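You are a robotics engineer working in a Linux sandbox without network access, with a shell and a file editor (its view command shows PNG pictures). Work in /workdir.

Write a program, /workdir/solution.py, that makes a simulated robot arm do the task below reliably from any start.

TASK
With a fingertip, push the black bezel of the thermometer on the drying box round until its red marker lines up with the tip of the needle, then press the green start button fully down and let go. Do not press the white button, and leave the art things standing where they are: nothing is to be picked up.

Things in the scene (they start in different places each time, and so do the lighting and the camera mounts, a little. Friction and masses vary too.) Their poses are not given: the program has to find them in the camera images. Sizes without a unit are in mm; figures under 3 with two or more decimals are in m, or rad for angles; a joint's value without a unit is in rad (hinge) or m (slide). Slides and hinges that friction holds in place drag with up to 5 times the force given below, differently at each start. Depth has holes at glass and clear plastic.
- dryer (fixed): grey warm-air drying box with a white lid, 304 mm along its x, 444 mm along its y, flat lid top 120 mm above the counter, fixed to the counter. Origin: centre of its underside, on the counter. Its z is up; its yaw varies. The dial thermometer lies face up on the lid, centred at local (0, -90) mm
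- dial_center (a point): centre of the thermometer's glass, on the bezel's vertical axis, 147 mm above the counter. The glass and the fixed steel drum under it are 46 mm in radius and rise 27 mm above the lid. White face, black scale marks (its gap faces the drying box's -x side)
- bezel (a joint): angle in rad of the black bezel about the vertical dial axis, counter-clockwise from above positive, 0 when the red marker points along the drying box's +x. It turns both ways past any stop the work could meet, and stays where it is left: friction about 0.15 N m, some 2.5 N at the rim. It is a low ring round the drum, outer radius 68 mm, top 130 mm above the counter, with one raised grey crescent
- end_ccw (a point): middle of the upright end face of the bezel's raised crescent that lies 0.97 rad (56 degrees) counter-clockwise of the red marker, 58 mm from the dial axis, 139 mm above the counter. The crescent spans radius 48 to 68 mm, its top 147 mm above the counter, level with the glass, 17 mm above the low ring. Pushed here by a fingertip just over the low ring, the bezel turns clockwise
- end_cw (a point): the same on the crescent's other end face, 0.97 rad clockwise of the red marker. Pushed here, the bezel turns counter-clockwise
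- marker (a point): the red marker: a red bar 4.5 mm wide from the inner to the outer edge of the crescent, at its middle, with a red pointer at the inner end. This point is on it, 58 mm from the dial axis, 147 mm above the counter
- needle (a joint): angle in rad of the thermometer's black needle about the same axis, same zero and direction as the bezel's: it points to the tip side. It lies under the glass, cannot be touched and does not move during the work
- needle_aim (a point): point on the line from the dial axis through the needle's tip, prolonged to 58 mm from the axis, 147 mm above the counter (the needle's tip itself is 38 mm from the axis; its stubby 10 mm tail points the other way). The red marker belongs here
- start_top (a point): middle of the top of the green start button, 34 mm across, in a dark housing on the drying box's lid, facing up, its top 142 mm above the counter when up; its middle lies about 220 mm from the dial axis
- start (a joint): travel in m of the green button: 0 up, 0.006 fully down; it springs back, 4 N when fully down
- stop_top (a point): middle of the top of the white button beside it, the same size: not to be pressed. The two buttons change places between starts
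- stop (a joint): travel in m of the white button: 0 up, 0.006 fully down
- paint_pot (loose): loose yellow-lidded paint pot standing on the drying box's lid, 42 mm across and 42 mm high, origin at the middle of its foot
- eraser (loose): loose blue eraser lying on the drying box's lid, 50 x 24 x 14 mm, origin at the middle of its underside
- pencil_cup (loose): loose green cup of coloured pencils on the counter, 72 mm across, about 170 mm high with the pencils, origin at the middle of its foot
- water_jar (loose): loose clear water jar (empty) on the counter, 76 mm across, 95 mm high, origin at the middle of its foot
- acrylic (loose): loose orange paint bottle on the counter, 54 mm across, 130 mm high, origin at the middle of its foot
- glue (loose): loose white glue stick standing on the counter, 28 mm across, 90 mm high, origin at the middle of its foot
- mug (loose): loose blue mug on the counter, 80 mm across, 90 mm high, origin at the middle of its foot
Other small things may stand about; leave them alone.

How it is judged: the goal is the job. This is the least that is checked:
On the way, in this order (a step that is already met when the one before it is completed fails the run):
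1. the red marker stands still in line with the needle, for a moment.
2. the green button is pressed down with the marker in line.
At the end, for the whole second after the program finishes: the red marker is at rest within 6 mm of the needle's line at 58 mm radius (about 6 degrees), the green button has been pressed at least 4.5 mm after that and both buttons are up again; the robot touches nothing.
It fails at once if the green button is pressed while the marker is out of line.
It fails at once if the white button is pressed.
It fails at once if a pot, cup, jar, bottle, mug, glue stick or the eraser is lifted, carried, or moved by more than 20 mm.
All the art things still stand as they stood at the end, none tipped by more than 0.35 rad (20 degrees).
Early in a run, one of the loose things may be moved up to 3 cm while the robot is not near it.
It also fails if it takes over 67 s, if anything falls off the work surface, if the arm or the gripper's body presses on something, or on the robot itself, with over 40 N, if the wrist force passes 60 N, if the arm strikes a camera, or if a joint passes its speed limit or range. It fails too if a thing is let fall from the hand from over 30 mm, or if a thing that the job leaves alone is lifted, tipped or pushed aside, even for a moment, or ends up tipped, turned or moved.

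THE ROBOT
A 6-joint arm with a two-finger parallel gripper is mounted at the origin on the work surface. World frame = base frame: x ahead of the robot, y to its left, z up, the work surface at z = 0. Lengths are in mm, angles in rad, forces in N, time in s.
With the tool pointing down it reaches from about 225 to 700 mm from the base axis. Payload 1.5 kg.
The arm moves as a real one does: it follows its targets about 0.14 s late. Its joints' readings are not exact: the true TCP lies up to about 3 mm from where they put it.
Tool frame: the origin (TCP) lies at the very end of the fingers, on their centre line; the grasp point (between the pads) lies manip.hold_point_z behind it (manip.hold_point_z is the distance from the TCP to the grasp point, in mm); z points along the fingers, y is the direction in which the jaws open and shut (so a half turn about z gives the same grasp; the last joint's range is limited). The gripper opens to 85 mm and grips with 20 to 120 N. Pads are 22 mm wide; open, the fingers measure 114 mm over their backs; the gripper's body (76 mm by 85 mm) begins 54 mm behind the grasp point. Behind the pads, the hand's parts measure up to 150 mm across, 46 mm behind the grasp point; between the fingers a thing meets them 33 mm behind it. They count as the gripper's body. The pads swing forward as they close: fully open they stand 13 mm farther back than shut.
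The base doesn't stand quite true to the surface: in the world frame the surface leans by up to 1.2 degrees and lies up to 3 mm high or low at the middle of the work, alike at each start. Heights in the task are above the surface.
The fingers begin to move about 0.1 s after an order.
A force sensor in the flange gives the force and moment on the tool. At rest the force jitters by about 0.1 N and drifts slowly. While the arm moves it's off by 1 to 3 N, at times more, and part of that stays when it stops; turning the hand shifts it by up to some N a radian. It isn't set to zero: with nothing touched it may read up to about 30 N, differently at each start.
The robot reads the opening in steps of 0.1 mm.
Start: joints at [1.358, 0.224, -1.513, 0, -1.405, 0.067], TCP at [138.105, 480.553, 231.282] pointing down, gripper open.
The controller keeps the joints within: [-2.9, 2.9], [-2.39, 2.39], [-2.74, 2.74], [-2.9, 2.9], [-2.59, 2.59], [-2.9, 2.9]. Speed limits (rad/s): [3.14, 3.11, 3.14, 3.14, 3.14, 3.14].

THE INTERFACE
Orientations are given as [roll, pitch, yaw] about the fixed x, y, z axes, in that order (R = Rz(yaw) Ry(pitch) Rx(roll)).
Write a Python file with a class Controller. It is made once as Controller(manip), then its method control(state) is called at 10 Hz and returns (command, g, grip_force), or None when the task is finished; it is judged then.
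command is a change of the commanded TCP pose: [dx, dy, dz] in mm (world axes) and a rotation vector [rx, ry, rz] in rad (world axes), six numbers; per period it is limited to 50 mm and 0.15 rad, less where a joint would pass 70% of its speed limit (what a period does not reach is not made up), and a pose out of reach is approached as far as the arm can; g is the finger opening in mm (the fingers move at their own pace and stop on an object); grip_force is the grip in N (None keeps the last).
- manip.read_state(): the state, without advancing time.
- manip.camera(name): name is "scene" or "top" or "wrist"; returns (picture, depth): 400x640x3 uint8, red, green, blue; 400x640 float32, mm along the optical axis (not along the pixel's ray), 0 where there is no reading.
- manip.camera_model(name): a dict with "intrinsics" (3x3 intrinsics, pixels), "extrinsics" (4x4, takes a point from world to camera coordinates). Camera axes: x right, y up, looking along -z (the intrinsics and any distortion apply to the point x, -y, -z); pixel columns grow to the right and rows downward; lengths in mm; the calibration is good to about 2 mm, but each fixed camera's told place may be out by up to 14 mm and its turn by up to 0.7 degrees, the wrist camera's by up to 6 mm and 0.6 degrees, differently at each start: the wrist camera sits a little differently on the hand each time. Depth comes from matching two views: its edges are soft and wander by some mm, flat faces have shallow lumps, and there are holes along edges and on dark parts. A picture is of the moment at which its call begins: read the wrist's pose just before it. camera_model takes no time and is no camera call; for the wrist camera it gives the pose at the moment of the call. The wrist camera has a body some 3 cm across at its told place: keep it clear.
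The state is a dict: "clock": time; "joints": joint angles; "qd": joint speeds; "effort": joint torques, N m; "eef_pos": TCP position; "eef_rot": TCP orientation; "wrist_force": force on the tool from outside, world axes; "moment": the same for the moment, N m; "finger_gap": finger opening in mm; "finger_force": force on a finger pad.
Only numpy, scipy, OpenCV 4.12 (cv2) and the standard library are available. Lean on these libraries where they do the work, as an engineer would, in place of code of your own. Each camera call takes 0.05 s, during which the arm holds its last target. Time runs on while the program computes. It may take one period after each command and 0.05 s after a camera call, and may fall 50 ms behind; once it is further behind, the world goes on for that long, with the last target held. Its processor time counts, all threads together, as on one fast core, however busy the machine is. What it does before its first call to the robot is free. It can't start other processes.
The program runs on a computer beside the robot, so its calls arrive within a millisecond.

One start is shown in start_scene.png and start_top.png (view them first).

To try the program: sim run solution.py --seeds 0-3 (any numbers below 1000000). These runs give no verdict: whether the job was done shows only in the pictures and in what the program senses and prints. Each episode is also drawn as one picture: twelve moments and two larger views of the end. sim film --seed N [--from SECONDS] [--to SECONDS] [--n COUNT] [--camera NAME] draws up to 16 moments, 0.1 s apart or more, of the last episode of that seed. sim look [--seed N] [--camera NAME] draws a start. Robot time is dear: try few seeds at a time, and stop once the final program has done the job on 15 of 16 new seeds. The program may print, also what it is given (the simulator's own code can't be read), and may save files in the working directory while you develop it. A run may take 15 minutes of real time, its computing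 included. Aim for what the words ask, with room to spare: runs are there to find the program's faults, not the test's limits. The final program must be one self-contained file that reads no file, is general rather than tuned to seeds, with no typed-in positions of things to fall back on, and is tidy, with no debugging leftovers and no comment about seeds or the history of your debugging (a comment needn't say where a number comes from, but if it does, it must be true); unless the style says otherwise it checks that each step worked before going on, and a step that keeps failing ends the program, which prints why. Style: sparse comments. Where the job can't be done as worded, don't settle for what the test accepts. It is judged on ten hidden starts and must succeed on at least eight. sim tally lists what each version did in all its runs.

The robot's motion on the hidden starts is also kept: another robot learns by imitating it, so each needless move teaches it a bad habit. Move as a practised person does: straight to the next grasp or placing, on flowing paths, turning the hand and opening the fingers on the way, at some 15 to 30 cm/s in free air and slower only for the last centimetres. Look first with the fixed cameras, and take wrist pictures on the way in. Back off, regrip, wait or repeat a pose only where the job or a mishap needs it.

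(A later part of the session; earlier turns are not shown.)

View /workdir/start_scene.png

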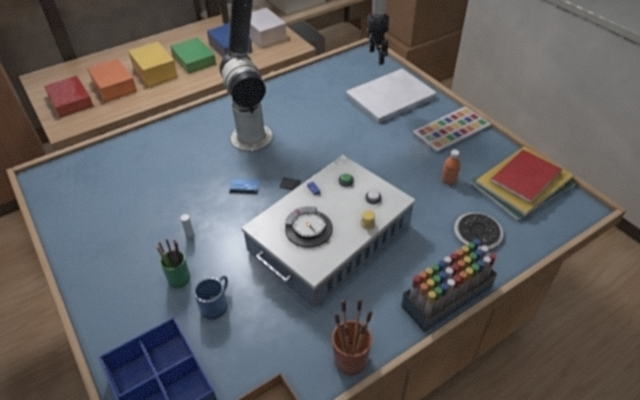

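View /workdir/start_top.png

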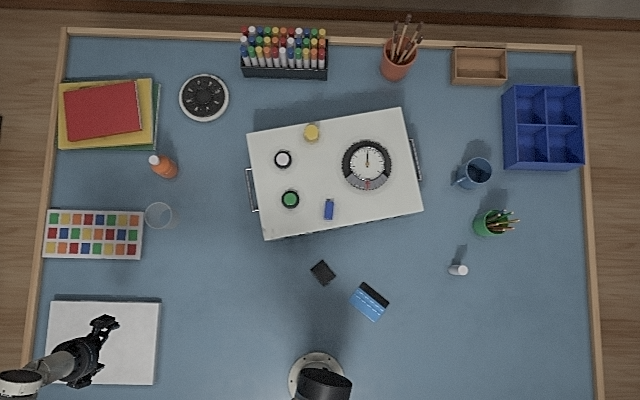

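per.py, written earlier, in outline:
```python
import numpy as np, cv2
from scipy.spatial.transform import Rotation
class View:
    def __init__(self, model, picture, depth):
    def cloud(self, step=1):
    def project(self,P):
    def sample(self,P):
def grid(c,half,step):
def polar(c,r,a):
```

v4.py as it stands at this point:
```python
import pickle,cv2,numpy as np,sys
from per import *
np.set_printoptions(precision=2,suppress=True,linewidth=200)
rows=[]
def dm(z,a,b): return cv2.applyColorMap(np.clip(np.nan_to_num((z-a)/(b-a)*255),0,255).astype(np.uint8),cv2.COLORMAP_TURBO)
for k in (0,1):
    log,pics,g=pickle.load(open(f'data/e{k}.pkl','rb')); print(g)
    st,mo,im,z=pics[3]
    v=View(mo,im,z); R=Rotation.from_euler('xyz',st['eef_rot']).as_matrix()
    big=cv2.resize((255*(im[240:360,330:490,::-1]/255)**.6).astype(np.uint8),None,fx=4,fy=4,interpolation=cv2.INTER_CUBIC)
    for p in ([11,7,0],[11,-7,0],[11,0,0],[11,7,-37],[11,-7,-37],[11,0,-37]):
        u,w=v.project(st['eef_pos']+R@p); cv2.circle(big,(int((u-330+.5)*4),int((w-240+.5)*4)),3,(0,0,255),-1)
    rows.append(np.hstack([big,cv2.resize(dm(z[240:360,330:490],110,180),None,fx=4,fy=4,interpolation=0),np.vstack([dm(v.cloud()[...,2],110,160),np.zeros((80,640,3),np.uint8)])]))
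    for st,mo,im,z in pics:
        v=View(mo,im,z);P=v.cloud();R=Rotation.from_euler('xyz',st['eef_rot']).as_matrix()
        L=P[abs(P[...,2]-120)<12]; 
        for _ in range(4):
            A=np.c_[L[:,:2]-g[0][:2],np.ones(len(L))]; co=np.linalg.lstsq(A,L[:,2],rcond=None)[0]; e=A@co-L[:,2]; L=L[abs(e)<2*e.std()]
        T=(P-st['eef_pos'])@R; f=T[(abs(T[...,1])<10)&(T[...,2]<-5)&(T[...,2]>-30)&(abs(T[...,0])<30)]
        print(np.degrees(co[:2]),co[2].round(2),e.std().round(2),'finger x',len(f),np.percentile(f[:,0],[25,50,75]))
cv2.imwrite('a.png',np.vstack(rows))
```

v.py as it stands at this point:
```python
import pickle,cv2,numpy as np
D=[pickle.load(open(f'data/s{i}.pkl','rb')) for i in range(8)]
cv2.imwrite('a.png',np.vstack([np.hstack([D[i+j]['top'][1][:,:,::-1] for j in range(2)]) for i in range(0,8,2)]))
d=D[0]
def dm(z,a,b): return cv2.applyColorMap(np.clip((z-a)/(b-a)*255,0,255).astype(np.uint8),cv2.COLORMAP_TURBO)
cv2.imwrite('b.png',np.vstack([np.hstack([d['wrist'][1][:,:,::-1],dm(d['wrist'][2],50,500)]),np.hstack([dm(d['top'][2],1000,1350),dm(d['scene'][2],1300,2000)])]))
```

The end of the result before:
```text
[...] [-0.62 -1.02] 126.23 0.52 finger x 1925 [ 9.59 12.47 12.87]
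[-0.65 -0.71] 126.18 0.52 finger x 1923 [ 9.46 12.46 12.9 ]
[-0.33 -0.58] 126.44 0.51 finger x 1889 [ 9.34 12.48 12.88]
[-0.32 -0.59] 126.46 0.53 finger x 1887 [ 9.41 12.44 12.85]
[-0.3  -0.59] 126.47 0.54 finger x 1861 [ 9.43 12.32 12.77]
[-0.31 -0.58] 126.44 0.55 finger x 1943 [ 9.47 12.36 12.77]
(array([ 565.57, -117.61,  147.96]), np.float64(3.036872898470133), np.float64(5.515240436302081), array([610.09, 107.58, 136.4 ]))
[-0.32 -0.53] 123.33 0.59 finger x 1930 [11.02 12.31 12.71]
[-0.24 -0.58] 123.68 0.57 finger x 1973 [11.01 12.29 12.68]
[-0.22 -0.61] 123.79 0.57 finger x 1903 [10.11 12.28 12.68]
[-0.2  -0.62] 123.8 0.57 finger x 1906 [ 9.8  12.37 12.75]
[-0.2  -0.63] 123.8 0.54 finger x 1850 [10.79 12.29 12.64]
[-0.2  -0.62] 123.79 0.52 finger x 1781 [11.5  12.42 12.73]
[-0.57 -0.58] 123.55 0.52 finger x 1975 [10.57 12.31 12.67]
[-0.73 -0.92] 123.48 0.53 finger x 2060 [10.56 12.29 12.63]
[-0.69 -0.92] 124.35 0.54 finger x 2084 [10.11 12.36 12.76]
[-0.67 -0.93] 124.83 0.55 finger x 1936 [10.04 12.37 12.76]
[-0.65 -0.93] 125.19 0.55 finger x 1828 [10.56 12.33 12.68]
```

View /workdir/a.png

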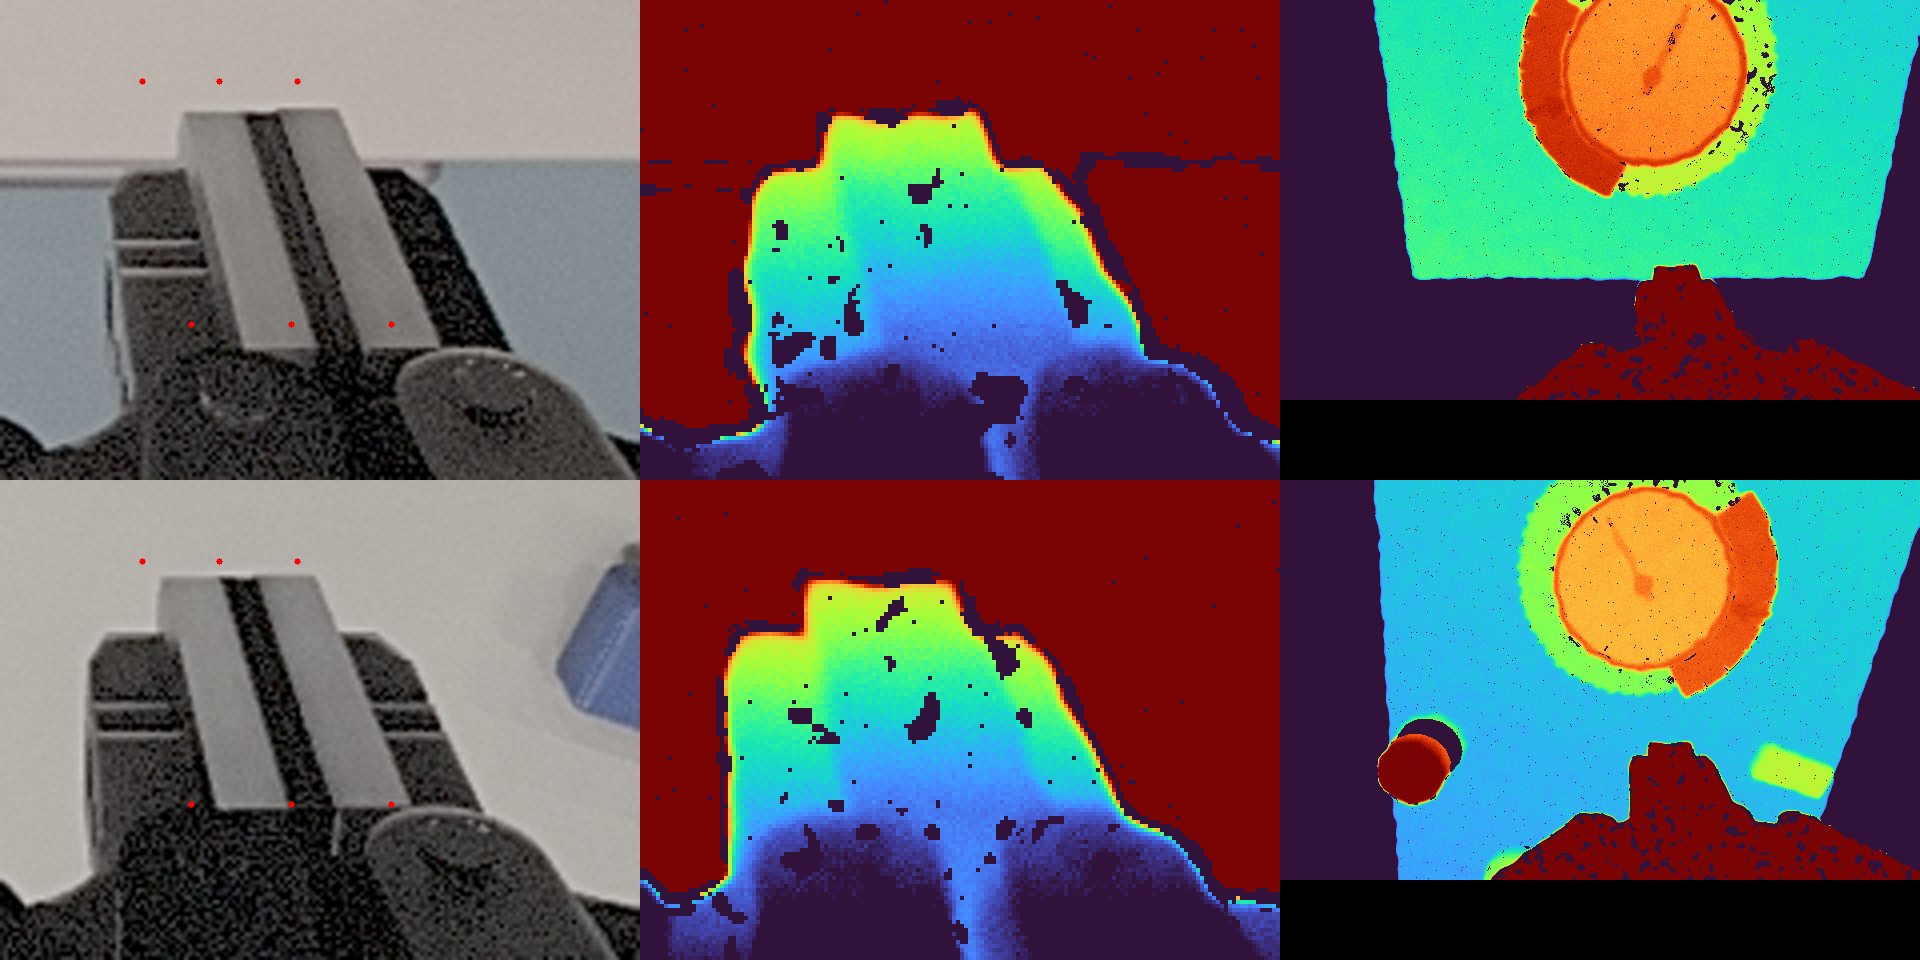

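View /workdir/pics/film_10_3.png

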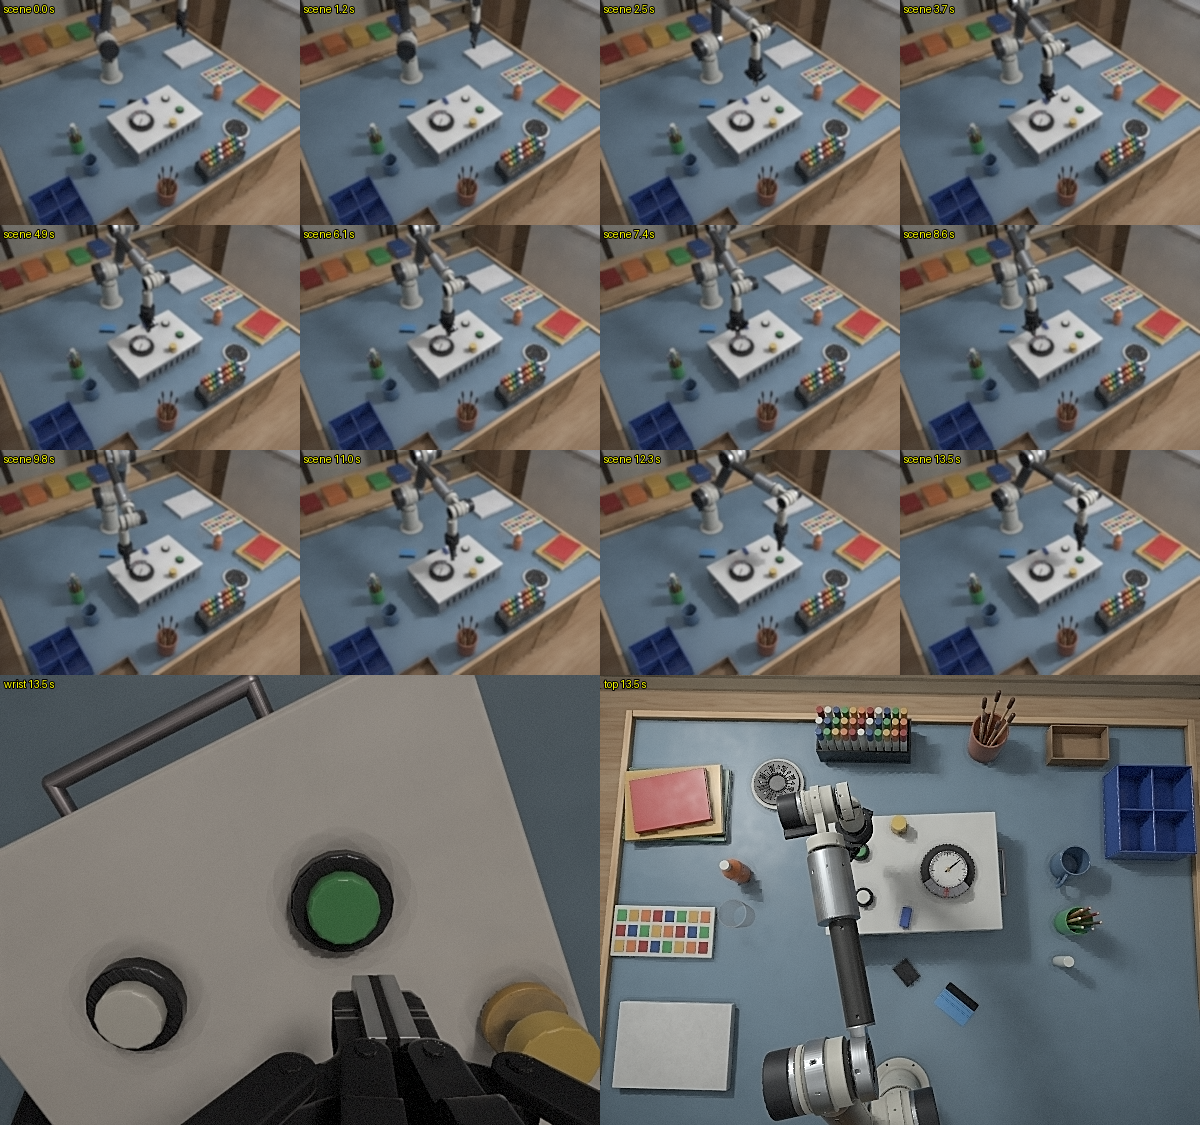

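```bash
cd /workdir; cat > v5.py <<'E'
import pickle,cv2,numpy as np,sys
from per import *
np.set_printoptions(precision=2,suppress=True,linewidth=200)
for k in (0,1):
    log,pics,g=pickle.load(open(f'data/e{k}.pkl','rb')); print(g)
    for st,mo,im,z in pics:
        v=View(mo,im,z);P=v.cloud();R=Rotation.from_euler('xyz',st['eef_rot']).as_matrix()
        L=P[abs(P[...,2]-120)<12]; 
        for _ in range(4):
            A=np.c_[L[:,:2],np.ones(len(L))]; co=np.linalg.lstsq(A,L[:,2],rcond=None)[0]; e=A@co-L[:,2]; L=L[abs(e)<2*e.std()]
        H=P[...,2]-P[...,:2]@co[:2]-co[2]
        T=(P-st['eef_pos'])@R; f=T[(abs(T[...,1])<20)&(T[...,2]<12)&(T[...,2]>-30)&(abs(T[...,0]-11)<12)]
        x=np.percentile(f[:,0],80); f=f[abs(f[:,0]-x)<1.2]
        r,gg,b=v.rgb.transpose(2,0,1)
        hub=(r>1.15*gg)&(gg>1.6*b)&(r>60)&(np.linalg.norm(P[...,:2]-g[0][:2],axis=-1)<40)
        red=(r>1.8*gg)&(r>60)&(H>10); gr=(gg>1.3*r)&(gg>1.3*b)&(gg>40)&(H>10)&(H<30)
        s=f'tip {np.median(f[:,0]):.2f} {np.median(f[:,1]):.2f} {np.percentile(f[:,2],[50,90,98])}'
        for n,m in (('hub',hub),('red',red),('green',gr)):
            if m.sum()>30: s+=f' {n} {np.nanmean(P[m],0)} {np.nanmedian(H[m]):.1f}'
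        print(s)
    c=np.nanmean(P[gr],0); d=np.linalg.norm(P[...,:2]-c[:2],axis=-1); print([(i,round(np.nanmedian(H[abs(d-i)<.5]),1)) for i in range(12,28)])
    J=np.array([s['joints'] for s,_ in log]);X=np.array([s['eef_pos'] for s,_ in log])
    A=np.c_[np.sin(J[:,1]),np.sin(J[:,1]-J[:,2]),np.cos(J[:,1]-J[:,2]),np.ones(len(J))]
    print(np.linalg.lstsq(A,np.hypot(X[:,0],X[:,1]))[:2])
    A=np.c_[np.cos(J[:,1]),np.cos(J[:,1]-J[:,2]),np.ones(len(J))]
    print(np.linalg.lstsq(A,X[:,2])[:2])
E
python3 v5.py 2>&1 | sed 's/np.float64//g'
```

```text
(array([572.33, -97.18, 149.43]), (3.3335788713091694), (1.064650843716541), array([640.31, 125.27, 140.14]))
tip 12.73 2.17 [-22.04 -13.1  -10.5 ] hub [575.61 -90.23 150.72] 23.9 red [517.17 -78.04 182.87] 31.2
tip 12.72 1.98 [-22.21 -12.98 -10.12] hub [575.99 -91.1  150.75] 24.1 red [ 520.95 -102.77  155.2 ] 28.1
tip 12.75 2.32 [-21.67 -13.09 -10.7 ] hub [576.28 -91.47 150.71] 24.1 red [ 520.89 -102.99  155.28] 28.1
tip 12.58 2.27 [-22.08 -13.03 -10.65] hub [576.47 -91.78 150.78] 24.3 red [ 521.09 -103.19  155.05] 27.9
tip 12.70 1.99 [-21.75 -12.98 -10.24] hub [576.76 -91.63 150.28] 24.1 red [ 521.37 -102.94  154.92] 28.1
tip 12.76 2.11 [-22.31 -13.2  -10.67] hub [577.   -91.41 150.23] 24.2 red [ 521.56 -102.77  154.72] 28.1
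tip 12.77 1.86 [-22.26 -12.89 -10.09] hub [576.65 -94.33 150.26] 24.1 red [ 521.35 -105.79  154.93] 28.2
tip 12.77 2.15 [-21.78 -12.79 -10.52] hub [573.67 -94.78 150.64] 24.3 red [ 518.31 -106.19  155.03] 28.2
tip 12.74 2.15 [-21.86 -12.97 -10.33] green [643.73 123.59 144.61] 21.5
tip 12.65 1.97 [-22.4  -13.13 -10.92] green [644.66 124.61 144.72] 21.4
tip 12.64 2.17 [-21.61 -12.85 -10.29] green [645.42 125.04 144.88] 21.5
[(12, (130.8)), (13, (125.5)), (14, (109.6)), (15, (114.3)), (16, (128.9)), (17, (132.4)), (18, (133.1)), (19, (131.4)), (20, (132.1)), (21, (130.9)), (22, (122.7)), (23, (12.0)), (24, (12.0)), (25, (11.3)), (26, (76.1)), (27, (130.1))]
(array([352.9 , 411.63,   8.49,  18.01]), array([172.07]))
(array([357.38, 425.44, -46.8 ]), array([0.]))
(array([ 565.57, -117.61,  147.96]), (3.036872898470133), (5.515240436302081), array([610.09, 107.58, 136.4 ]))
tip 12.53 0.99 [-20.48 -10.93  -8.28] green [607.18 108.28 141.57] 21.4
tip 12.51 0.55 [-20.83 -10.79  -8.12] red [ 508.35 -104.21  151.87] 28.2 green [606.64 112.02 141.8 ] 21.4
tip 12.52 0.53 [-20.91 -10.68  -7.79] hub [ 565.22 -108.24  148.03] 24.4 red [ 508.07 -104.1   151.78] 28.1 green [609.1  111.05 142.09] 21.6
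tip 12.61 0.61 [-20.86 -10.84  -8.16] hub [ 565.23 -108.11  148.14] 24.5 red [ 507.97 -104.09  151.64] 28.3
tip 12.49 0.43 [-20.54 -10.73  -7.92] hub [ 565.15 -108.32  148.09] 24.4 red [ 507.67 -104.    151.82] 28.2
tip 12.58 0.45 [-20.82 -11.    -8.  ] hub [ 565.12 -108.47  148.01] 24.3 red [ 507.88 -104.03  151.99] 28.3
tip 12.50 0.56 [-19.7  -10.18  -6.98] hub [ 566.95 -107.4   147.85] 24.5 red [ 510.38 -103.45  152.2 ] 28.3
tip 12.48 0.86 [-20.44 -10.33  -7.56] hub [ 566.61 -105.2   147.65] 24.4 red [ 509.53 -101.22  151.96] 28.2
tip 12.62 0.69 [-20.9  -11.07  -8.16]
tip 12.61 0.55 [-20.73 -11.12  -8.27] green [611.17 118.14 141.82] 21.7
tip 12.54 0.62 [-20.53 -10.86  -8.  ] green [611.37 119.47 141.8 ] 21.6
[(12, (132.6)), (13, (133.1)), (14, (122.6)), (15, (116.1)), (16, (130.1)), (17, (134.4)), (18, (137.7)), (19, (135.5)), (20, (134.8)), (21, (78.9)), (22, (12.5)), (23, (11.7)), (24, (11.6)), (25, (132.0)), (26, (79.2)), (27, (128.5))]
(array([ 355.71,  592.23,  -28.39, -166.92]), array([188.29]))
(array([357.36, 425.42, -46.79]), array([0.]))
```

```bash
cd /workdir; cat > solution.py <<'E'
"""Turn the thermometer's bezel until its marker meets the needle, then press the green button.

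The shut fingers push an end of the bezel's crescent. The hand turns with the bezel, so the
contact stays the same and the wrist camera keeps marker and needle in view.
Poses are [x, y, z, yaw] with the tool pointing down; units are mm, rad, N and s.
"""
from dataclasses import dataclass

import cv2
import numpy as np
from scipy.spatial.transform import Rotation

DT = 0.1
GRIP = 100.0
WRIST_RANGE = 2.8

# Heights above the lid.
RING_H, NEEDLE_H, HUB_H, GLASS_H, BUTTON_H = 10.0, 22.5, 24.3, 27.0, 22.0
PUSH_H = RING_H + 6.0
CLEAR_H = GLASS_H + 15.0
CRUISE_H = 80.0
LOOK_H = 110.0

BUTTON_R, BUTTON_TRAVEL, BUTTON_TO_DIAL = 17.0, 6.0, 220.0
PUSH_R = 63.0
CONTACT_LAG = 1.23  # angle by which the pushing fingertip trails the marker
LANDING_GAP = 0.17
IN_LINE = np.radians(3.0)
PAD_CORNER = np.array([11.0, 0.0, -3.0])  # depth picture's end of the pads' side face, tool frame

AIR_SPEED, NEAR_SPEED, TOUCH_SPEED = 280.0, 45.0, 15.0
ACCEL = 700.0
YAW_LEVER = 200.0  # a radian of yaw takes as long as this much travel
TURN_SPEED, TURN_ACCEL = 1.2, 2.5
BUMP_FORCE, JAM_FORCE, PRESS_FORCE = 12.0, 35.0, 9.0


class Failure(Exception):
    pass


def wrap(angle):
    return (angle + np.pi) % (2 * np.pi) - np.pi


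def bearing(point, centre):
    return np.arctan2(point[1] - centre[1], point[0] - centre[0])


def square_grid(centre, half, step):
    ticks = np.arange(-half, half + step / 2, step)
    x, y = np.meshgrid(ticks, ticks, indexing="ij")
    return np.dstack([x, y, 0 * x]) + centre


def largest_blob(mask):
    count, labels, stats, _ = cv2.connectedComponentsWithStats(mask.astype(np.uint8))
    if count < 2:
        return np.zeros(mask.shape, bool)
    return labels == 1 + np.argmax(stats[1:, cv2.CC_STAT_AREA])


class View:
    """One picture with its depth and camera pose."""

    def __init__(self, manip, name):
        model = manip.camera_model(name)
        picture, self.depth = manip.camera(name)
        self.rgb = picture.astype(np.float32)
        self.K = np.asarray(model["intrinsics"], float)
        pose = np.linalg.inv(model["extrinsics"])
        self.axes, self.eye = pose[:3, :3] * [1, -1, -1], pose[:3, 3]

    def cloud(self, step=1):
        depth = self.depth[::step, ::step]
        v, u = np.indices(depth.shape) * step
        rays = np.dstack([u, v, np.ones_like(u)]) @ (self.axes @ np.linalg.inv(self.K)).T
        return self.eye + rays * np.where(depth > 0, depth, np.nan)[..., None]

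    def colours(self, points):
        """Colours at a 2-D array of world points, NaN outside the picture."""
        p = ((points - self.eye) @ self.axes @ self.K.T).astype(np.float32)
        return cv2.remap(self.rgb, p[..., :2] / p[..., 2:], None, cv2.INTER_LINEAR,
                         borderValue=(np.nan,) * 3)


@dataclass
class Lid:
    plane: np.ndarray

    @classmethod
    def fit(cls, cloud, near):
        """The lid's plane round a point that lies roughly on it."""
        points = cloud.reshape(-1, 3)
        offset = points - near
        points = points[(np.hypot(*offset[:, :2].T) < 150) & (abs(offset[:, 2]) < 35)]
        if len(points) < 200:
            return None
        terms = np.c_[points[:, :2], np.ones(len(points))]
        plane = np.array([0, 0, np.percentile(points[:, 2], 25)])
        for band in (6.0, 3.0, 2.5):
            flat = abs(terms @ plane - points[:, 2]) < band
            plane = np.linalg.lstsq(terms[flat], points[flat, 2], rcond=None)[0]
        return cls(plane)

    def above(self, points, height):
        xy = np.asarray(points)[..., :2]
        z = xy @ self.plane[:2] + self.plane[2] + height
        return np.concatenate([xy, z[..., None]], axis=-1)


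@dataclass
class Dial:
    lid: Lid
    centre: np.ndarray
    marker: float
    needle: float

    @property
    def error(self):
        return wrap(self.needle - self.marker)


def peak_angle(view, lid, centre, height, radii, score, contrast):
    """Direction from the dial axis in which a score of the colours peaks, or None."""
    angles = np.radians(np.arange(360))
    spokes = np.c_[np.cos(angles), np.sin(angles)][:, None] * radii[:, None] + centre[:2]
    profile = score(view.colours(lid.above(spokes, height))).mean(axis=1)
    if np.isfinite(profile).sum() < 90:
        return None
    profile = profile - np.nanmedian(profile)
    best = np.nanargmax(profile)
    near = np.arange(-12, 13)
    weights = np.clip(profile[(best + near) % 360] - 0.4 * profile[best], 0, None)
    if profile[best] < contrast or np.isnan(weights).any():
        return None
    return np.radians(best + np.average(near, weights=weights))


def redness(rgb):
    return (rgb[..., 0] - rgb[..., 1]) / (rgb.sum(axis=-1) + 60)


def darkness(rgb):
    return -np.log(rgb.mean(axis=-1) + 10)


def is_green(rgb):
    return rgb[..., 1] > 1.2 * np.maximum(rgb[..., 0], rgb[..., 2]) + 5


def is_brass(rgb):
    red, green, blue = np.moveaxis(rgb, -1, 0)
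    return (green > 1.25 * blue + 8) & (red > green)


def read_dial(view, lid, centre):
    marker = peak_angle(view, lid, centre, GLASS_H + 1, np.arange(51.0, 65.0), redness, 0.04)
    needle = peak_angle(view, lid, centre, NEEDLE_H, np.arange(14.0, 29.0), darkness, 0.25)
    if marker is None or needle is None:
        return None
    return Dial(lid, lid.above(centre, 0), marker, needle)


def find_disc(view, lid, near, height, reach, step, test, areas):
    """Middle, on the lid, of the coloured patch near a point, if its area is as expected."""
    points = lid.above(square_grid(near, reach, step), height)
    blob = largest_blob(test(view.colours(points)))
    if not areas[0] < blob.sum() * step ** 2 < areas[1]:
        return None
    return lid.above(points[blob].mean(axis=0), 0)


def survey(view):
    """The dial and the green button in a fixed camera's picture, or None."""
    cloud = view.cloud()
    raised = (abs(cloud[..., 2] - 130) < 35) & (np.hypot(cloud[..., 0], cloud[..., 1]) < 900)
    raised = cv2.morphologyEx(raised.astype(np.uint8), cv2.MORPH_CLOSE, np.ones((3, 3)))
    box = largest_blob(cv2.morphologyEx(raised, cv2.MORPH_OPEN, np.ones((15, 15))))
    if not box.any():
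        return None
    middle = np.nanmedian(cloud[box], axis=0)
    lid = Lid.fit(cloud[box], middle)
    if lid is None:
        return None

    points = lid.above(square_grid(middle, 220, 2.0), (RING_H + GLASS_H) / 2)
    radius = np.linalg.norm(square_grid(0, 80, 2.0), axis=-1)
    bezel = ((radius < 47) | (radius > 68)).astype(np.float32)
    grey = np.nan_to_num(view.colours(points).mean(axis=-1))
    _, match, _, (col, row) = cv2.minMaxLoc(cv2.matchTemplate(grey, bezel, cv2.TM_CCOEFF_NORMED))
    centre = points[row + len(bezel) // 2, col + len(bezel) // 2]
    dial = read_dial(view, lid, centre) if match > 0.5 else None

    reach = np.linalg.norm(cloud - centre, axis=-1)
    green = largest_blob(is_green(view.rgb) & box & (abs(reach - BUTTON_TO_DIAL) < 60))
    if dial is None or green.sum() < 20:
        return None
    return dial, lid.above(cloud[green].mean(axis=0), 0)


def mount_error(view, state):
    """Wrist camera's displacement in the tool frame, from where the shut pads appear, or None."""
    axes = Rotation.from_euler("xyz", state["eef_rot"]).as_matrix()
    points = (view.cloud()[view.depth < 200] - state["eef_pos"]) @ axes
    points = points[(abs(points - PAD_CORNER + [0, 0, 8]) < [12, 20, 20]).all(axis=1)]
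    if len(points) < 300:
        return None
    face = points[abs(points[:, 0] - np.percentile(points[:, 0], 80)) < 1.2]
    return np.r_[np.median(face[:, :2], axis=0), np.percentile(face[:, 2], 98)] - PAD_CORNER


def rounded(points, radius):
    """Dense polyline through the poses, its corners cut by Bezier arcs."""
    t = np.linspace(0, 1, 25)[:, None]
    pieces = [points[:1]]
    for i in range(1, len(points) - 1):
        corner, ends = points[i], []
        for j in (i - 1, i + 1):
            share = 1.0 if j in (0, len(points) - 1) else 0.5
            leg = points[j] - corner
            ends.append(corner + leg * min(share, radius / (np.linalg.norm(leg[:3]) + 1e-9)))
        pieces.append((1 - t) ** 2 * ends[0] + 2 * t * (1 - t) * corner + t ** 2 * ends[1])
    return np.vstack(pieces + [points[-1:]])


def timed(path, start_speed, end_speed):
    """Poses along a path, one per period, within the speed and acceleration limits."""
    def along(knots, values, at):
        return np.column_stack([np.interp(at, knots, column) for column in values.T])

    steps = np.diff(path, axis=0)
    lengths = np.maximum(np.linalg.norm(steps[:, :3], axis=1), YAW_LEVER * abs(steps[:, 3]))
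    knots = np.r_[0, np.cumsum(lengths)]
    if knots[-1] < 0.05:
        return path[-1:]
    s, ds = np.linspace(0, knots[-1], int(knots[-1]) + 3, retstep=True)
    path = along(knots, path, s)
    bend = np.linalg.norm(np.gradient(np.gradient(path[:, :3], ds, axis=0), ds, axis=0), axis=1)
    limit = np.minimum(AIR_SPEED ** 2, ACCEL / (bend + 1e-9))
    limit[0], limit[-1] = start_speed ** 2, end_speed ** 2
    speed = np.sqrt((limit + 2 * ACCEL * abs(s[:, None] - s)).min(axis=1))
    times = np.r_[0, np.cumsum(2 * ds / (speed[1:] + speed[:-1]))]
    periods = int(np.ceil(times[-1] / DT))
    return along(times, path, np.linspace(0, times[-1], periods + 1)[1:])


class Controller:
    def __init__(self, manip):
        self.manip = manip
        self.state = manip.read_state()
        self.pose = np.r_[self.state["eef_pos"], self.state["eef_rot"][2]]
        self.velocity = np.zeros(4)
        self.mount = None
        self.dial = self.button = None
        self.script = self.run()

    def control(self, state):
        self.state = state
        return next(self.script, None)

    # Motion

    def step(self, pose):
        change = pose - self.pose
        self.pose, self.velocity = np.array(pose), change / DT
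        return np.r_[change[:3], 0, 0, change[3]], 0.0, GRIP

    def travel(self, via, radius=50.0, end_speed=0.0, until=lambda: False):
        """Flow past the via poses to the last one; True if cut short by `until`."""
        speed = np.linalg.norm(self.velocity[:3])
        ahead = [self.pose + self.velocity * speed / (2 * ACCEL)] if speed > NEAR_SPEED else []
        path = rounded(np.array([self.pose, *ahead, *via]), radius)
        for pose in timed(path, speed, end_speed):
            if until():
                return True
            yield self.step(pose)
        return False

    def force(self):
        return np.array(self.state["wrist_force"])

    def distance_to(self, point):
        return np.linalg.norm(self.state["eef_pos"][:2] - point[:2])

    def over(self, point, height, yaw=None):
        return np.r_[self.dial.lid.above(point, height), self.pose[3] if yaw is None else yaw]

    def on_ring(self, angle, height):
        """Fingertip over the ring, the hand facing the axis (yaw = angle) if the wrist allows."""
        centre = self.dial.centre
        point = centre[:2] - PUSH_R * np.array([np.cos(angle), np.sin(angle)])
        base = bearing(point, (0, 0))
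        return self.over(point, height, np.clip(angle, base - WRIST_RANGE, base + WRIST_RANGE))

    # Wrist camera

    def wrist_view(self):
        self.state = self.manip.read_state()
        view = View(self.manip, "wrist")
        if self.mount is None:
            self.mount = mount_error(view, self.state)
        if self.mount is None:
            return None
        view.eye = view.eye - Rotation.from_euler("xyz", self.state["eef_rot"]).apply(self.mount)
        return view

    def look_at_dial(self):
        """Update the dial from a wrist picture; True if it could be read."""
        view = self.wrist_view()
        lid = view and Lid.fit(view.cloud(4), self.dial.centre)
        if not lid:
            return False
        hub = find_disc(view, lid, self.dial.centre, HUB_H, 40, 0.5, is_brass, (25, 100))
        dial = hub is not None and read_dial(view, lid, hub)
        if not dial:
            return False
        self.button = self.button + dial.centre - self.dial.centre
        self.dial = dial
        return True

    def look_at_button(self):
        """Update the green button from a wrist picture; True if all of it was in view."""
        view = self.wrist_view()
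        lid = view and Lid.fit(view.cloud(4), self.button)
        if not lid:
            return False
        area = np.pi * BUTTON_R ** 2
        button = find_disc(view, lid, self.button, BUTTON_H - 1, 40, 0.5, is_green,
                           (0.85 * area, 1.4 * area))
        if button is None:
            return False
        self.button = button
        return True

    def glimpse(self, look, hover, what):
        """Look while moving on to the hover pose, and a few times more from there."""
        if (yield from self.travel([hover], until=look)):
            return
        for _ in range(4):
            yield self.step(self.pose)
            if look():
                return
        raise Failure(f"the wrist camera cannot make out the {what}")

    # The job

    def run(self):
        try:
            self.find_things()
            yield from self.set_marker()
            yield from self.press_start()
            print("Done: marker in line and green button pressed.")
        except Failure as reason:
            print(f"Stopped: {reason}.")
            if self.dial and self.pose[2] < self.over(self.pose, CRUISE_H)[2]:
                yield from self.travel([self.over(self.pose, CRUISE_H)])

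    def find_things(self):
        for name in ("top", "top", "scene"):
            found = survey(View(self.manip, name))
            if found:
                self.dial, self.button = found
                return
        raise Failure("the fixed cameras cannot find the dial and the green button")

    def landing_angle(self, sense):
        return wrap(self.dial.marker - sense * (CONTACT_LAG + LANDING_GAP) + np.pi)

    def choose_sense(self):
        """+1 for counter-clockwise: the shorter way, unless the wrist cannot follow it."""
        base = bearing(self.dial.centre, (0, 0))

        def cost(sense):
            turn = (sense * self.dial.error) % (2 * np.pi)
            ends = self.landing_angle(sense) + sense * np.array([0, LANDING_GAP + turn])
            return turn + 10 * max(0, abs(ends - base).max() - WRIST_RANGE)

        return min((1, -1), key=cost)

    def set_marker(self):
        for _ in range(3):
            sense = self.choose_sense()
            angle = yield from self.land(sense)
            if angle is not None:
                angle = yield from self.push(sense, angle)
                yield from self.release(sense, angle)
            if abs(self.dial.error) < IN_LINE:
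                return
        raise Failure(f"the marker stays {np.degrees(self.dial.error):.0f} degrees off the needle")

    def land(self, sense):
        """Come down on the ring behind the crescent; the angle reached, or None after a bump."""
        angle = self.landing_angle(sense)
        hover = self.on_ring(angle, CLEAR_H + 20)
        via = [self.on_ring(angle, LOOK_H), hover]
        if self.pose[2] < hover[2]:
            via.insert(0, self.over(self.pose, LOOK_H))
        yield from self.travel(via, until=lambda: self.distance_to(hover) < 25)
        yield from self.glimpse(self.look_at_dial, hover, "dial")

        angle += wrap(self.landing_angle(sense) - angle)
        onward = angle + sense * LANDING_GAP / 2
        via = [self.on_ring(angle, CLEAR_H), self.on_ring(angle, PUSH_H),
               self.on_ring(onward, PUSH_H)]
        idle = self.force()
        bumped = yield from self.travel(via, end_speed=NEAR_SPEED,
                                        until=lambda: self.force()[2] - idle[2] > BUMP_FORCE)
        if not bumped:
            return onward
        self.velocity[:] = 0
        yield from self.travel([self.over(self.pose, CRUISE_H)])
        return None

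    def push(self, sense, angle):
        """Sweep round the ring until the marker is seen in line; the angle reached."""
        def goal_from_picture():
            finger = bearing(self.dial.centre, self.state["eef_pos"])
            return angle + wrap(finger - angle) + self.dial.error

        idle = self.force()
        goal = angle + sense * (LANDING_GAP / 2 + (sense * self.dial.error) % (2 * np.pi))
        speed = NEAR_SPEED / PUSH_R
        looked = False
        for _ in range(4):
            while sense * (goal - angle) > 1e-6:
                if np.linalg.norm(self.force() - idle) > JAM_FORCE:
                    raise Failure("the bezel is jammed")
                if not looked and sense * (goal - angle) < 0.5:
                    looked = True
                    if self.look_at_dial():
                        goal = goal_from_picture()
                left = max(sense * (goal - angle), 0)
                braking = np.sqrt(2 * TURN_ACCEL * left + (TURN_ACCEL * DT / 2) ** 2)
                speed = min(TURN_SPEED, speed + TURN_ACCEL * DT, braking - TURN_ACCEL * DT / 2)
                angle += sense * min(speed * DT, left)
                yield self.step(self.on_ring(angle, PUSH_H))
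            yield from self.settle()
            yield from self.glimpse(self.look_at_dial, self.pose, "dial")
            if sense * self.dial.error < IN_LINE * 2 / 3:
                break
            goal, speed = angle + self.dial.error, 0.0
        return angle

    def settle(self):
        for _ in range(5):
            yield self.step(self.pose)
            if abs(np.asarray(self.state["qd"])).max() < 0.05:
                return

    def release(self, sense, angle):
        """Ease off the crescent and rise, reading the dial once more on the way up."""
        back = angle - sense * 0.06
        top = self.on_ring(back, CLEAR_H + 5)
        yield from self.travel([self.on_ring(back, PUSH_H + 3), top], end_speed=100.0)
        yield from self.glimpse(self.look_at_dial, self.over(top, CRUISE_H), "dial")

    def press_start(self):
        for attempt in range(3):
            hover = self.over(self.button, BUTTON_H + 45)
            via = [self.over(self.pose, CRUISE_H + 10), self.over(self.button, CRUISE_H + 10), hover]
            yield from self.travel(via, until=lambda: self.distance_to(hover) < 30)
            yield from self.glimpse(self.look_at_button, hover, "green button")
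            pressed = yield from self.press()
            yield from self.travel([self.over(self.pose, BUTTON_H + 30)])
            if pressed:
                yield from self.settle()
                return
        raise Failure("the green button does not go fully down")

    def press(self):
        """Press until the button is felt to bottom out; True if that was deep enough."""
        top = np.r_[self.button + [0, 0, BUTTON_H], self.pose[3]]
        up = np.array([0, 0, 1.0, 0])
        yield from self.travel([top + 25 * up, top + 2 * up], end_speed=NEAR_SPEED)
        idle = self.force()[2]
        while self.force()[2] - idle < PRESS_FORCE:
            if top[2] - self.pose[2] > BUTTON_TRAVEL + 8:
                return False
            yield self.step(self.pose - up * TOUCH_SPEED * DT)
        yield self.step(self.pose)
        return top[2] - self.state["eef_pos"][2] > BUTTON_TRAVEL / 2
E
cat > tail.py <<'E'

import pickle, os, time
_Base = Controller
class _Spy:
    def __init__(s,m): s.m=m; s.pics=[]
    def __getattr__(s,n): return getattr(s.m,n)
    def camera(s,n):
        st=s.m.read_state(); mo=s.m.camera_model(n); r=s.m.camera(n); s.pics.append((n,st,mo)+tuple(r)); return r
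class Controller(_Base):
    def __init__(s,m):
        s.log=[]; s.ev=[]; super().__init__(_Spy(m))
    def say(s,t): print('%.2f %s'%(s.state['clock'],t))
    def find_things(s):
        super().find_things(); d=s.dial; s.say(f'top {d.centre.round(1)} m {np.degrees(d.marker):.1f} n {np.degrees(d.needle):.1f} b {s.button.round(1)} sense {s.choose_sense()}')
    def look_at_dial(s):
        r=super().look_at_dial(); d=s.dial
        s.say(f'dial {r} {d.centre.round(1)} m {np.degrees(d.marker):.1f} n {np.degrees(d.needle):.1f} err {np.degrees(d.error):.1f} lag {wrap(d.marker-bearing(s.state["eef_pos"],d.centre)):.3f}'); return r
    def look_at_button(s):
        b=s.button; r=super().look_at_button(); s.say(f'button {r} {s.button.round(1)} moved {(s.button-b).round(1)} mount {s.mount.round(1)}'); return r
    def press(s):
        r=yield from super().press(); s.say(f'press {r} depth {s.button[2]+BUTTON_H-s.state["eef_pos"][2]:.1f}'); return r
    def control(s,st):
        s.log.append((st,s.pose.copy()))
        r=super().control(st)
        if r is None:
            name='/workdir/data/r_%d_%d.pkl'%(s.dial.centre[0],s.dial.centre[1]); print(name)
            pickle.dump((s.log,s.manip.pics,s.dial.centre,s.dial.lid.plane,s.button),open(name,'wb'))
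        return r
E
cat > show.py <<'E'
import pickle,sys,numpy as np,cv2
np.set_printoptions(precision=1,suppress=True,linewidth=200,floatmode='fixed')
log,pics,c,pl,b=pickle.load(open(sys.argv[1],'rb'))
f0=log[0][0]['wrist_force'];q=log[0]
for st,p in log:
    x=st['eef_pos']; d=x-c; v=np.linalg.norm(x-q[0]['eef_pos'])/max(st['clock']-q[0]['clock'],.01); q=(st,p)
    print('%.2f'%st['clock'],p[:3],'yaw %.2f'%p[3],x-p[:3],'v %3.0f r %.1f a %.1f h %.1f hb %.1f'%(v,np.hypot(*d[:2]),np.degrees(np.arctan2(d[1],d[0])),x[2]-x[:2]@pl[:2]-pl[2],x[2]-b[2]-22),st['wrist_force']-f0,'gap %.1f'%st['finger_gap'])
t=[p[3][:,:,::-1] for p in pics][:12]; t+=[t[0]*0]*(-len(t)%3)
cv2.imwrite('a.png',np.vstack([np.hstack(t[i:i+3]) for i in range(0,len(t),3)]))
E
cat > off.py <<'E'
import pickle,time,numpy as np,solution as S
np.set_printoptions(precision=1,suppress=True)
class M:
    def camera_model(s,n): return s.d[0]
    def camera(s,n): return s.d[1:]
    def read_state(s): return s.st
m=M()
for i in range(8):
    D=pickle.load(open(f'data/s{i}.pkl','rb'))
    for n in ('top','scene'):
        m.d=D[n]; t=time.time(); r=S.survey(S.View(m,n)); print(n,r and (r[0].centre,np.degrees([r[0].marker,r[0].needle]),r[1]),round(time.time()-t,3))
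for k in (0,1):
    log,pics,g=pickle.load(open(f'data/e{k}.pkl','rb')); m.st=pics[0][0]; c=S.Controller(m)
    c.dial=S.Dial(None,g[0]-[0,0,27],0,0); c.button=g[3]-[0,0,22]
    for p in pics:
        m.st=p[0]; m.d=p[1:]; t=time.time(); r=c.look_at_dial(); t=time.time()-t
        print(r,c.dial.centre,np.degrees([c.dial.marker,c.dial.needle]),c.look_at_button(),c.button,c.mount,round(t,3))
E
python3 off.py
```

```text
top (array([565.4, -96.8, 125.9]), array([211. ,  19.8]), array([588.2, 131.6, 123.6])) 0.139
scene None 0.086
top (array([568.9, -66.8, 106.6]), array([148. , 355.7]), array([582.3, 153.1, 104.3])) 0.095
scene (array([565.8, -69. , 129.8]), array([149.4, 358.7]), array([571.6, 152.2, 126.5])) 0.088
top (array([ 565.4, -117.4,  121.7]), array([174.4, 316.7]), array([613.2, 105.8, 117.6])) 0.093
scene (array([ 571. , -114.7,  116.9]), array([173.8, 311. ]), array([611.7, 110.9, 113.7])) 0.083
top (array([601.4,   7.3, 111.1]), array([188.9, 354.2]), array([483.2, 198.3, 112.3])) 0.087
scene None 0.094
top (array([554.3, -93.5, 131.2]), array([191.4, 356.7]), array([553.3, 124.5, 130.6])) 0.089
scene (array([541.2, -83.4, 118.9]), array([188.6,   3.1]), array([537.4, 138.7, 118.8])) 0.088
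top (array([ 606.8, -104.6,  109.9]), array([239.6, 322. ]), array([481.6,  95.5, 108.9])) 0.084
scene (array([ 610.4, -119.6,  124.3]), array([232.8, 328.4]), array([481. ,  78.1, 121.1])) 0.085
top (array([564.6, -21.9, 125.6]), array([216.3, 328.1]), array([658.7, 177.4, 122.1])) 0.081
scene (array([567.4, -14.9, 128.5]), array([208.8, 327.8]), array([666.3, 185.9, 126.5])) 0.092
top (array([572.5, -95.2, 123. ]), array([192.6,  58.9]), array([642.5, 125.6, 119.3])) 0.095
scene None 0.083
True [573.4 -91.6 119.2] [191.   55.9] False [641.3 130.9 114.9] [ 1.7  2.2 -7.7] 0.123
True [573.8 -92.8 118.9] [191.8  57.4] False [641.8 129.7 114.6] [ 1.7  2.2 -7.7] 0.013
True [574.2 -93.1 118.8] [191.7  58.4] False [642.2 129.3 114.5] [ 1.7  2.2 -7.7] 0.011
True [574.4 -93.4 118.8] [191.5  59. ] False [642.4 129.  114.5] [ 1.7  2.2 -7.7] 0.013
True [574.5 -93.1 118.6] [191.6  58.6] False [642.5 129.3 114.3] [ 1.7  2.2 -7.7] 0.015
True [574.8 -93.  118.4] [191.5  58.7] False [642.7 129.5 114.1] [ 1.7  2.2 -7.7] 0.017
True [574.6 -92.6 118.4] [191.6  58.9] False [642.5 129.9 114.1] [ 1.7  2.2 -7.7] 0.018
True [575.2 -92.2 118.7] [191.5  59.5] False [643.2 130.2 114.4] [ 1.7  2.2 -7.7] 0.016
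False [575.2 -92.2 118.7] [191.5  59.5] True [645.  125.3 116.1] [ 1.7  2.2 -7.7] 0.01
False [575.2 -92.2 118.7] [191.5  59.5] True [645.7 127.  116.1] [ 1.7  2.2 -7.7] 0.009
False [575.2 -92.2 118.7] [191.5  59.5] True [646.5 127.9 116.1] [ 1.7  2.2 -7.7] 0.008
False [ 565.6 -117.6  121. ] [0. 0.] False [610.1 107.6 114.4] [ 1.5  1.  -5.3] 0.069
False [ 565.6 -117.6  121. ] [0. 0.] True [608.  113.2 115.9] [ 1.5  1.  -5.3] 0.011
True [ 565.7 -106.7  118.4] [175.6 309.1] True [609.3 112.2 115.8] [ 1.5  1.  -5.3] 0.018
True [ 565.8 -106.8  118.4] [175.5 309.1] False [609.3 112.1 115.9] [ 1.5  1.  -5.3] 0.019
True [ 565.7 -106.8  118.4] [175.5 309.1] False [609.3 112.1 115.9] [ 1.5  1.  -5.3] 0.014
True [ 565.7 -106.8  118.4] [175.5 308.9] False [609.3 112.1 115.9] [ 1.5  1.  -5.3] 0.016
True [ 565.4 -106.5  118.1] [175.8 309.2] False [609.  112.4 115.6] [ 1.5  1.  -5.3] 0.017
True [ 565.  -106.5  117.9] [175.7 309.3] False [608.6 112.4 115.4] [ 1.5  1.  -5.3] 0.014
False [ 565.  -106.5  117.9] [175.7 309.3] False [608.6 112.4 115.4] [ 1.5  1.  -5.3] 0.011
False [ 565.  -106.5  117.9] [175.7 309.3] True [609.7 116.8 115.2] [ 1.5  1.  -5.3] 0.009
False [ 565.  -106.5  117.9] [175.7 309.3] True [609.9 117.9 115.5] [ 1.5  1.  -5.3] 0.003
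```

```bash
cd /workdir; cat > p1.py <<'E'
s=open('solution.py').read()
def rep(a,b):
    global s
    assert s.count(a)==1,a
    s=s.replace(a,b)
rep('''    def cloud(self, step=1):
        depth = self.depth[::step, ::step]
        v, u = np.indices(depth.shape) * step
        rays = np.dstack([u, v, np.ones_like(u)]) @ (self.axes @ np.linalg.inv(self.K)).T
        return self.eye + rays * np.where(depth > 0, depth, np.nan)[..., None]
''','''    def points(self, rows, cols):
        """World points at the given pixels, NaN where there is no depth."""
        depth = self.depth[rows, cols]
        pixels = np.stack([cols, rows, np.ones(rows.shape)], axis=-1)
        rays = pixels @ (self.axes @ np.linalg.inv(self.K)).T
        return self.eye + rays * np.where(depth > 0, depth, np.nan)[..., None]

    def cloud(self, step=1):
        return self.points(*np.mgrid[:self.depth.shape[0]:step, :self.depth.shape[1]:step])
''')
rep("view.cloud()[view.depth < 200] -","view.points(*np.nonzero(view.depth < 200)) -")
rep('''def read_dial(''','''def needle_direction(view, lid, centre, rough):
    """Direction of a line fitted to the needle, which small errors of the centre do not turn."""
    along, across = np.meshgrid(np.arange(8, 29, 0.5), np.arange(-6, 6.1, 0.25), indexing="ij")
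    strip = complex(*centre[:2]) + (along + 1j * across) * np.exp(1j * rough)
    dark = darkness(view.colours(lid.above(np.dstack([strip.real, strip.imag]), NEEDLE_H)))
    if np.isnan(dark).any():
        return None
    threshold = (dark.max(axis=1) + np.median(dark, axis=1)) / 2
    weights = np.clip(dark - threshold[:, None], 0, None) + 1e-9
    middle = np.average(across, axis=1, weights=weights)
    return rough + np.arctan(siegelslopes(middle, along[:, 0]).slope)


def read_dial(''')
rep('''    return Dial(lid, lid.above(centre, 0), marker, needle)
''','''    needle = needle_direction(view, lid, centre, needle)
    return None if needle is None else Dial(lid, lid.above(centre, 0), marker, needle)
''')
rep("import Rotation\n","import Rotation\nfrom scipy.stats import theilslopes\n")
rep("siegelslopes(m","theilslopes(m")
a=s.index("def find_disc");b=s.index("def survey")
s=s[:a]+'''def find_disc(view, lid, near, height, radius, has_colour):
    """Middle, on the lid, of the coloured disc near a point, if nearly all of it shows."""
    step = 0.5
    points = lid.above(square_grid(near, 40, step), height)
    patch = points[largest_blob(has_colour(view.colours(points)))]
    if len(patch) * step ** 2 < 0.7 * np.pi * radius ** 2:
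        return None
    middle, size = cv2.minEnclosingCircle(patch[:, :2].astype(np.float32))
    return lid.above(middle, 0) if -1.5 < size - radius < 4 else None


'''+s[b:]
rep("HUB_H, 40, 0.5, is_brass, (25, 100))","HUB_H, HUB_R, is_brass)")
rep('''        area = np.pi * BUTTON_R ** 2
        button = find_disc(view, lid, self.button, BUTTON_H - 1, 40, 0.5, is_green,
                           (0.85 * area, 1.4 * area))
''','''        # The button's side shows too, so its outline is centred below its top.
        button = find_disc(view, lid, self.button, BUTTON_H - 4, BUTTON_R, is_green)
''')
rep("PUSH_R = 63.0","HUB_R = 4.0\nPUSH_R = 63.0")
rep("True if all of it was in view","True if it was in view")
open('solution.py','w').write(s)
E
python3 p1.py; python3 off.py | grep -v scene; cat solution.py tail.py > dev.py; sim run dev.py --seeds 3-3
```

```text
top (array([565.4, -96.8, 125.9]), array([211. ,  20.2]), array([588.2, 131.6, 123.6])) 0.226
top (array([568.9, -66.8, 106.6]), array([148. , 357.9]), array([582.3, 153.1, 104.3])) 0.123
top (array([ 565.4, -117.4,  121.7]), array([174.4, 310.3]), array([613.2, 105.8, 117.6])) 0.099
top (array([601.4,   7.3, 111.1]), array([188.9, 356.5]), array([483.2, 198.3, 112.3])) 0.101
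top (array([554.3, -93.5, 131.2]), array([191.4, 359.4]), array([553.3, 124.5, 130.6])) 0.108
top (array([ 606.8, -104.6,  109.9]), array([239.6, 322. ]), array([481.6,  95.5, 108.9])) 0.118
top (array([564.6, -21.9, 125.6]), array([216.3, 322.9]), array([658.7, 177.4, 122.1])) 0.098
top (array([572.5, -95.2, 123. ]), array([192.6,  60.1]), array([642.5, 125.6, 119.3])) 0.1
True [573.2 -91.6 119.2] [191.   61.4] False [641.1 130.8 114.9] [ 1.7  2.2 -7.7] 0.04
True [574.  -92.9 118.9] [191.7  61.1] False [642.  129.6 114.6] [ 1.7  2.2 -7.7] 0.023
True [574.5 -93.3 118.8] [191.4  59.9] False [642.5 129.1 114.5] [ 1.7  2.2 -7.7] 0.023
True [574.2 -93.4 118.8] [191.6  60.1] False [642.2 129.  114.5] [ 1.7  2.2 -7.7] 0.023
True [574.6 -93.2 118.6] [191.5  59.6] False [642.6 129.2 114.3] [ 1.7  2.2 -7.7] 0.025
True [574.6 -92.9 118.4] [191.7  60. ] False [642.6 129.6 114.1] [ 1.7  2.2 -7.7] 0.02
True [574.6 -92.6 118.4] [191.6  60.2] False [642.6 129.8 114.1] [ 1.7  2.2 -7.7] 0.018
True [575.1 -92.4 118.7] [191.4  60.3] False [643.1 130.1 114.4] [ 1.7  2.2 -7.7] 0.018
False [575.1 -92.4 118.7] [191.4  60.3] True [644.9 127.3 116.1] [ 1.7  2.2 -7.7] 0.016
False [575.1 -92.4 118.7] [191.4  60.3] True [645.1 128.3 116.1] [ 1.7  2.2 -7.7] 0.014
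False [575.1 -92.4 118.7] [191.4  60.3] True [645.5 128.8 116.1] [ 1.7  2.2 -7.7] 0.008
False [ 565.6 -117.6  121. ] [0. 0.] True [610.1 115.1 115.6] [ 1.5  1.  -5.3] 0.016
False [ 565.6 -117.6  121. ] [0. 0.] True [609.  115.4 115.8] [ 1.5  1.  -5.3] 0.01
True [ 565.8 -106.6  118.4] [175.8 310.5] True [609.5 114.9 115.8] [ 1.5  1.  -5.3] 0.018
True [ 565.6 -106.7  118.4] [175.6 310.9] False [609.3 114.8 115.8] [ 1.5  1.  -5.3] 0.021
True [ 565.7 -106.8  118.4] [175.5 310. ] False [609.4 114.7 115.8] [ 1.5  1.  -5.3] 0.018
True [ 565.5 -106.8  118.4] [175.5 310.6] False [609.2 114.7 115.8] [ 1.5  1.  -5.3] 0.02
True [ 565.3 -106.6  118.1] [175.7 311. ] False [609.  114.9 115.5] [ 1.5  1.  -5.3] 0.016
True [ 565.  -106.6  117.9] [175.7 310.6] False [608.7 114.9 115.4] [ 1.5  1.  -5.3] 0.019
False [ 565.  -106.6  117.9] [175.7 310.6] False [608.7 114.9 115.4] [ 1.5  1.  -5.3] 0.009
False [ 565.  -106.6  117.9] [175.7 310.6] True [609.6 116.5 115.2] [ 1.5  1.  -5.3] 0.007
False [ 565.  -106.6  117.9] [175.7 310.6] True [609.8 116.9 115.5] [ 1.5  1.  -5.3] 0.002
seed 3: ran (11.5 s)
  peaks (forces smoothed over 0.04 s; joint_speed as a share of its limit): {'wrist_N': 22.26, 'joint_speed': 0.42}
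  printed:
    0.00 top [ 565.4 -117.4  121.7] m 174.4 n 310.3 b [613.2 105.8 117.6] sense 1
    2.85 dial True [ 565.2 -107.2  118.4] m 175.2 n 310.4 err 135.1 lag 1.217
    5.30 dial True [ 565.8 -106.4  118. ] m 271.1 n 310.4 err 39.3 lag 1.191
    6.25 dial True [ 565.7 -106.3  118.1] m 308.3 n 309.8 err 1.5 lag 1.199
    6.70 dial True [ 565.4 -106.6  118.1] m 308.5 n 310.0 err 1.5 lag 1.222
    8.25 button True [609.8 116.8 115.5] moved [-3.4  0.1  1.5] mount [ 1.5  0.7 -5.3]
    9.50 press True depth 3.2
    Done: marker in line and green button pressed.
    /workdir/data/r_565_-106.pkl
seed 3 drawn, picture: /workdir/pics/film_11_3.png
1 run
```

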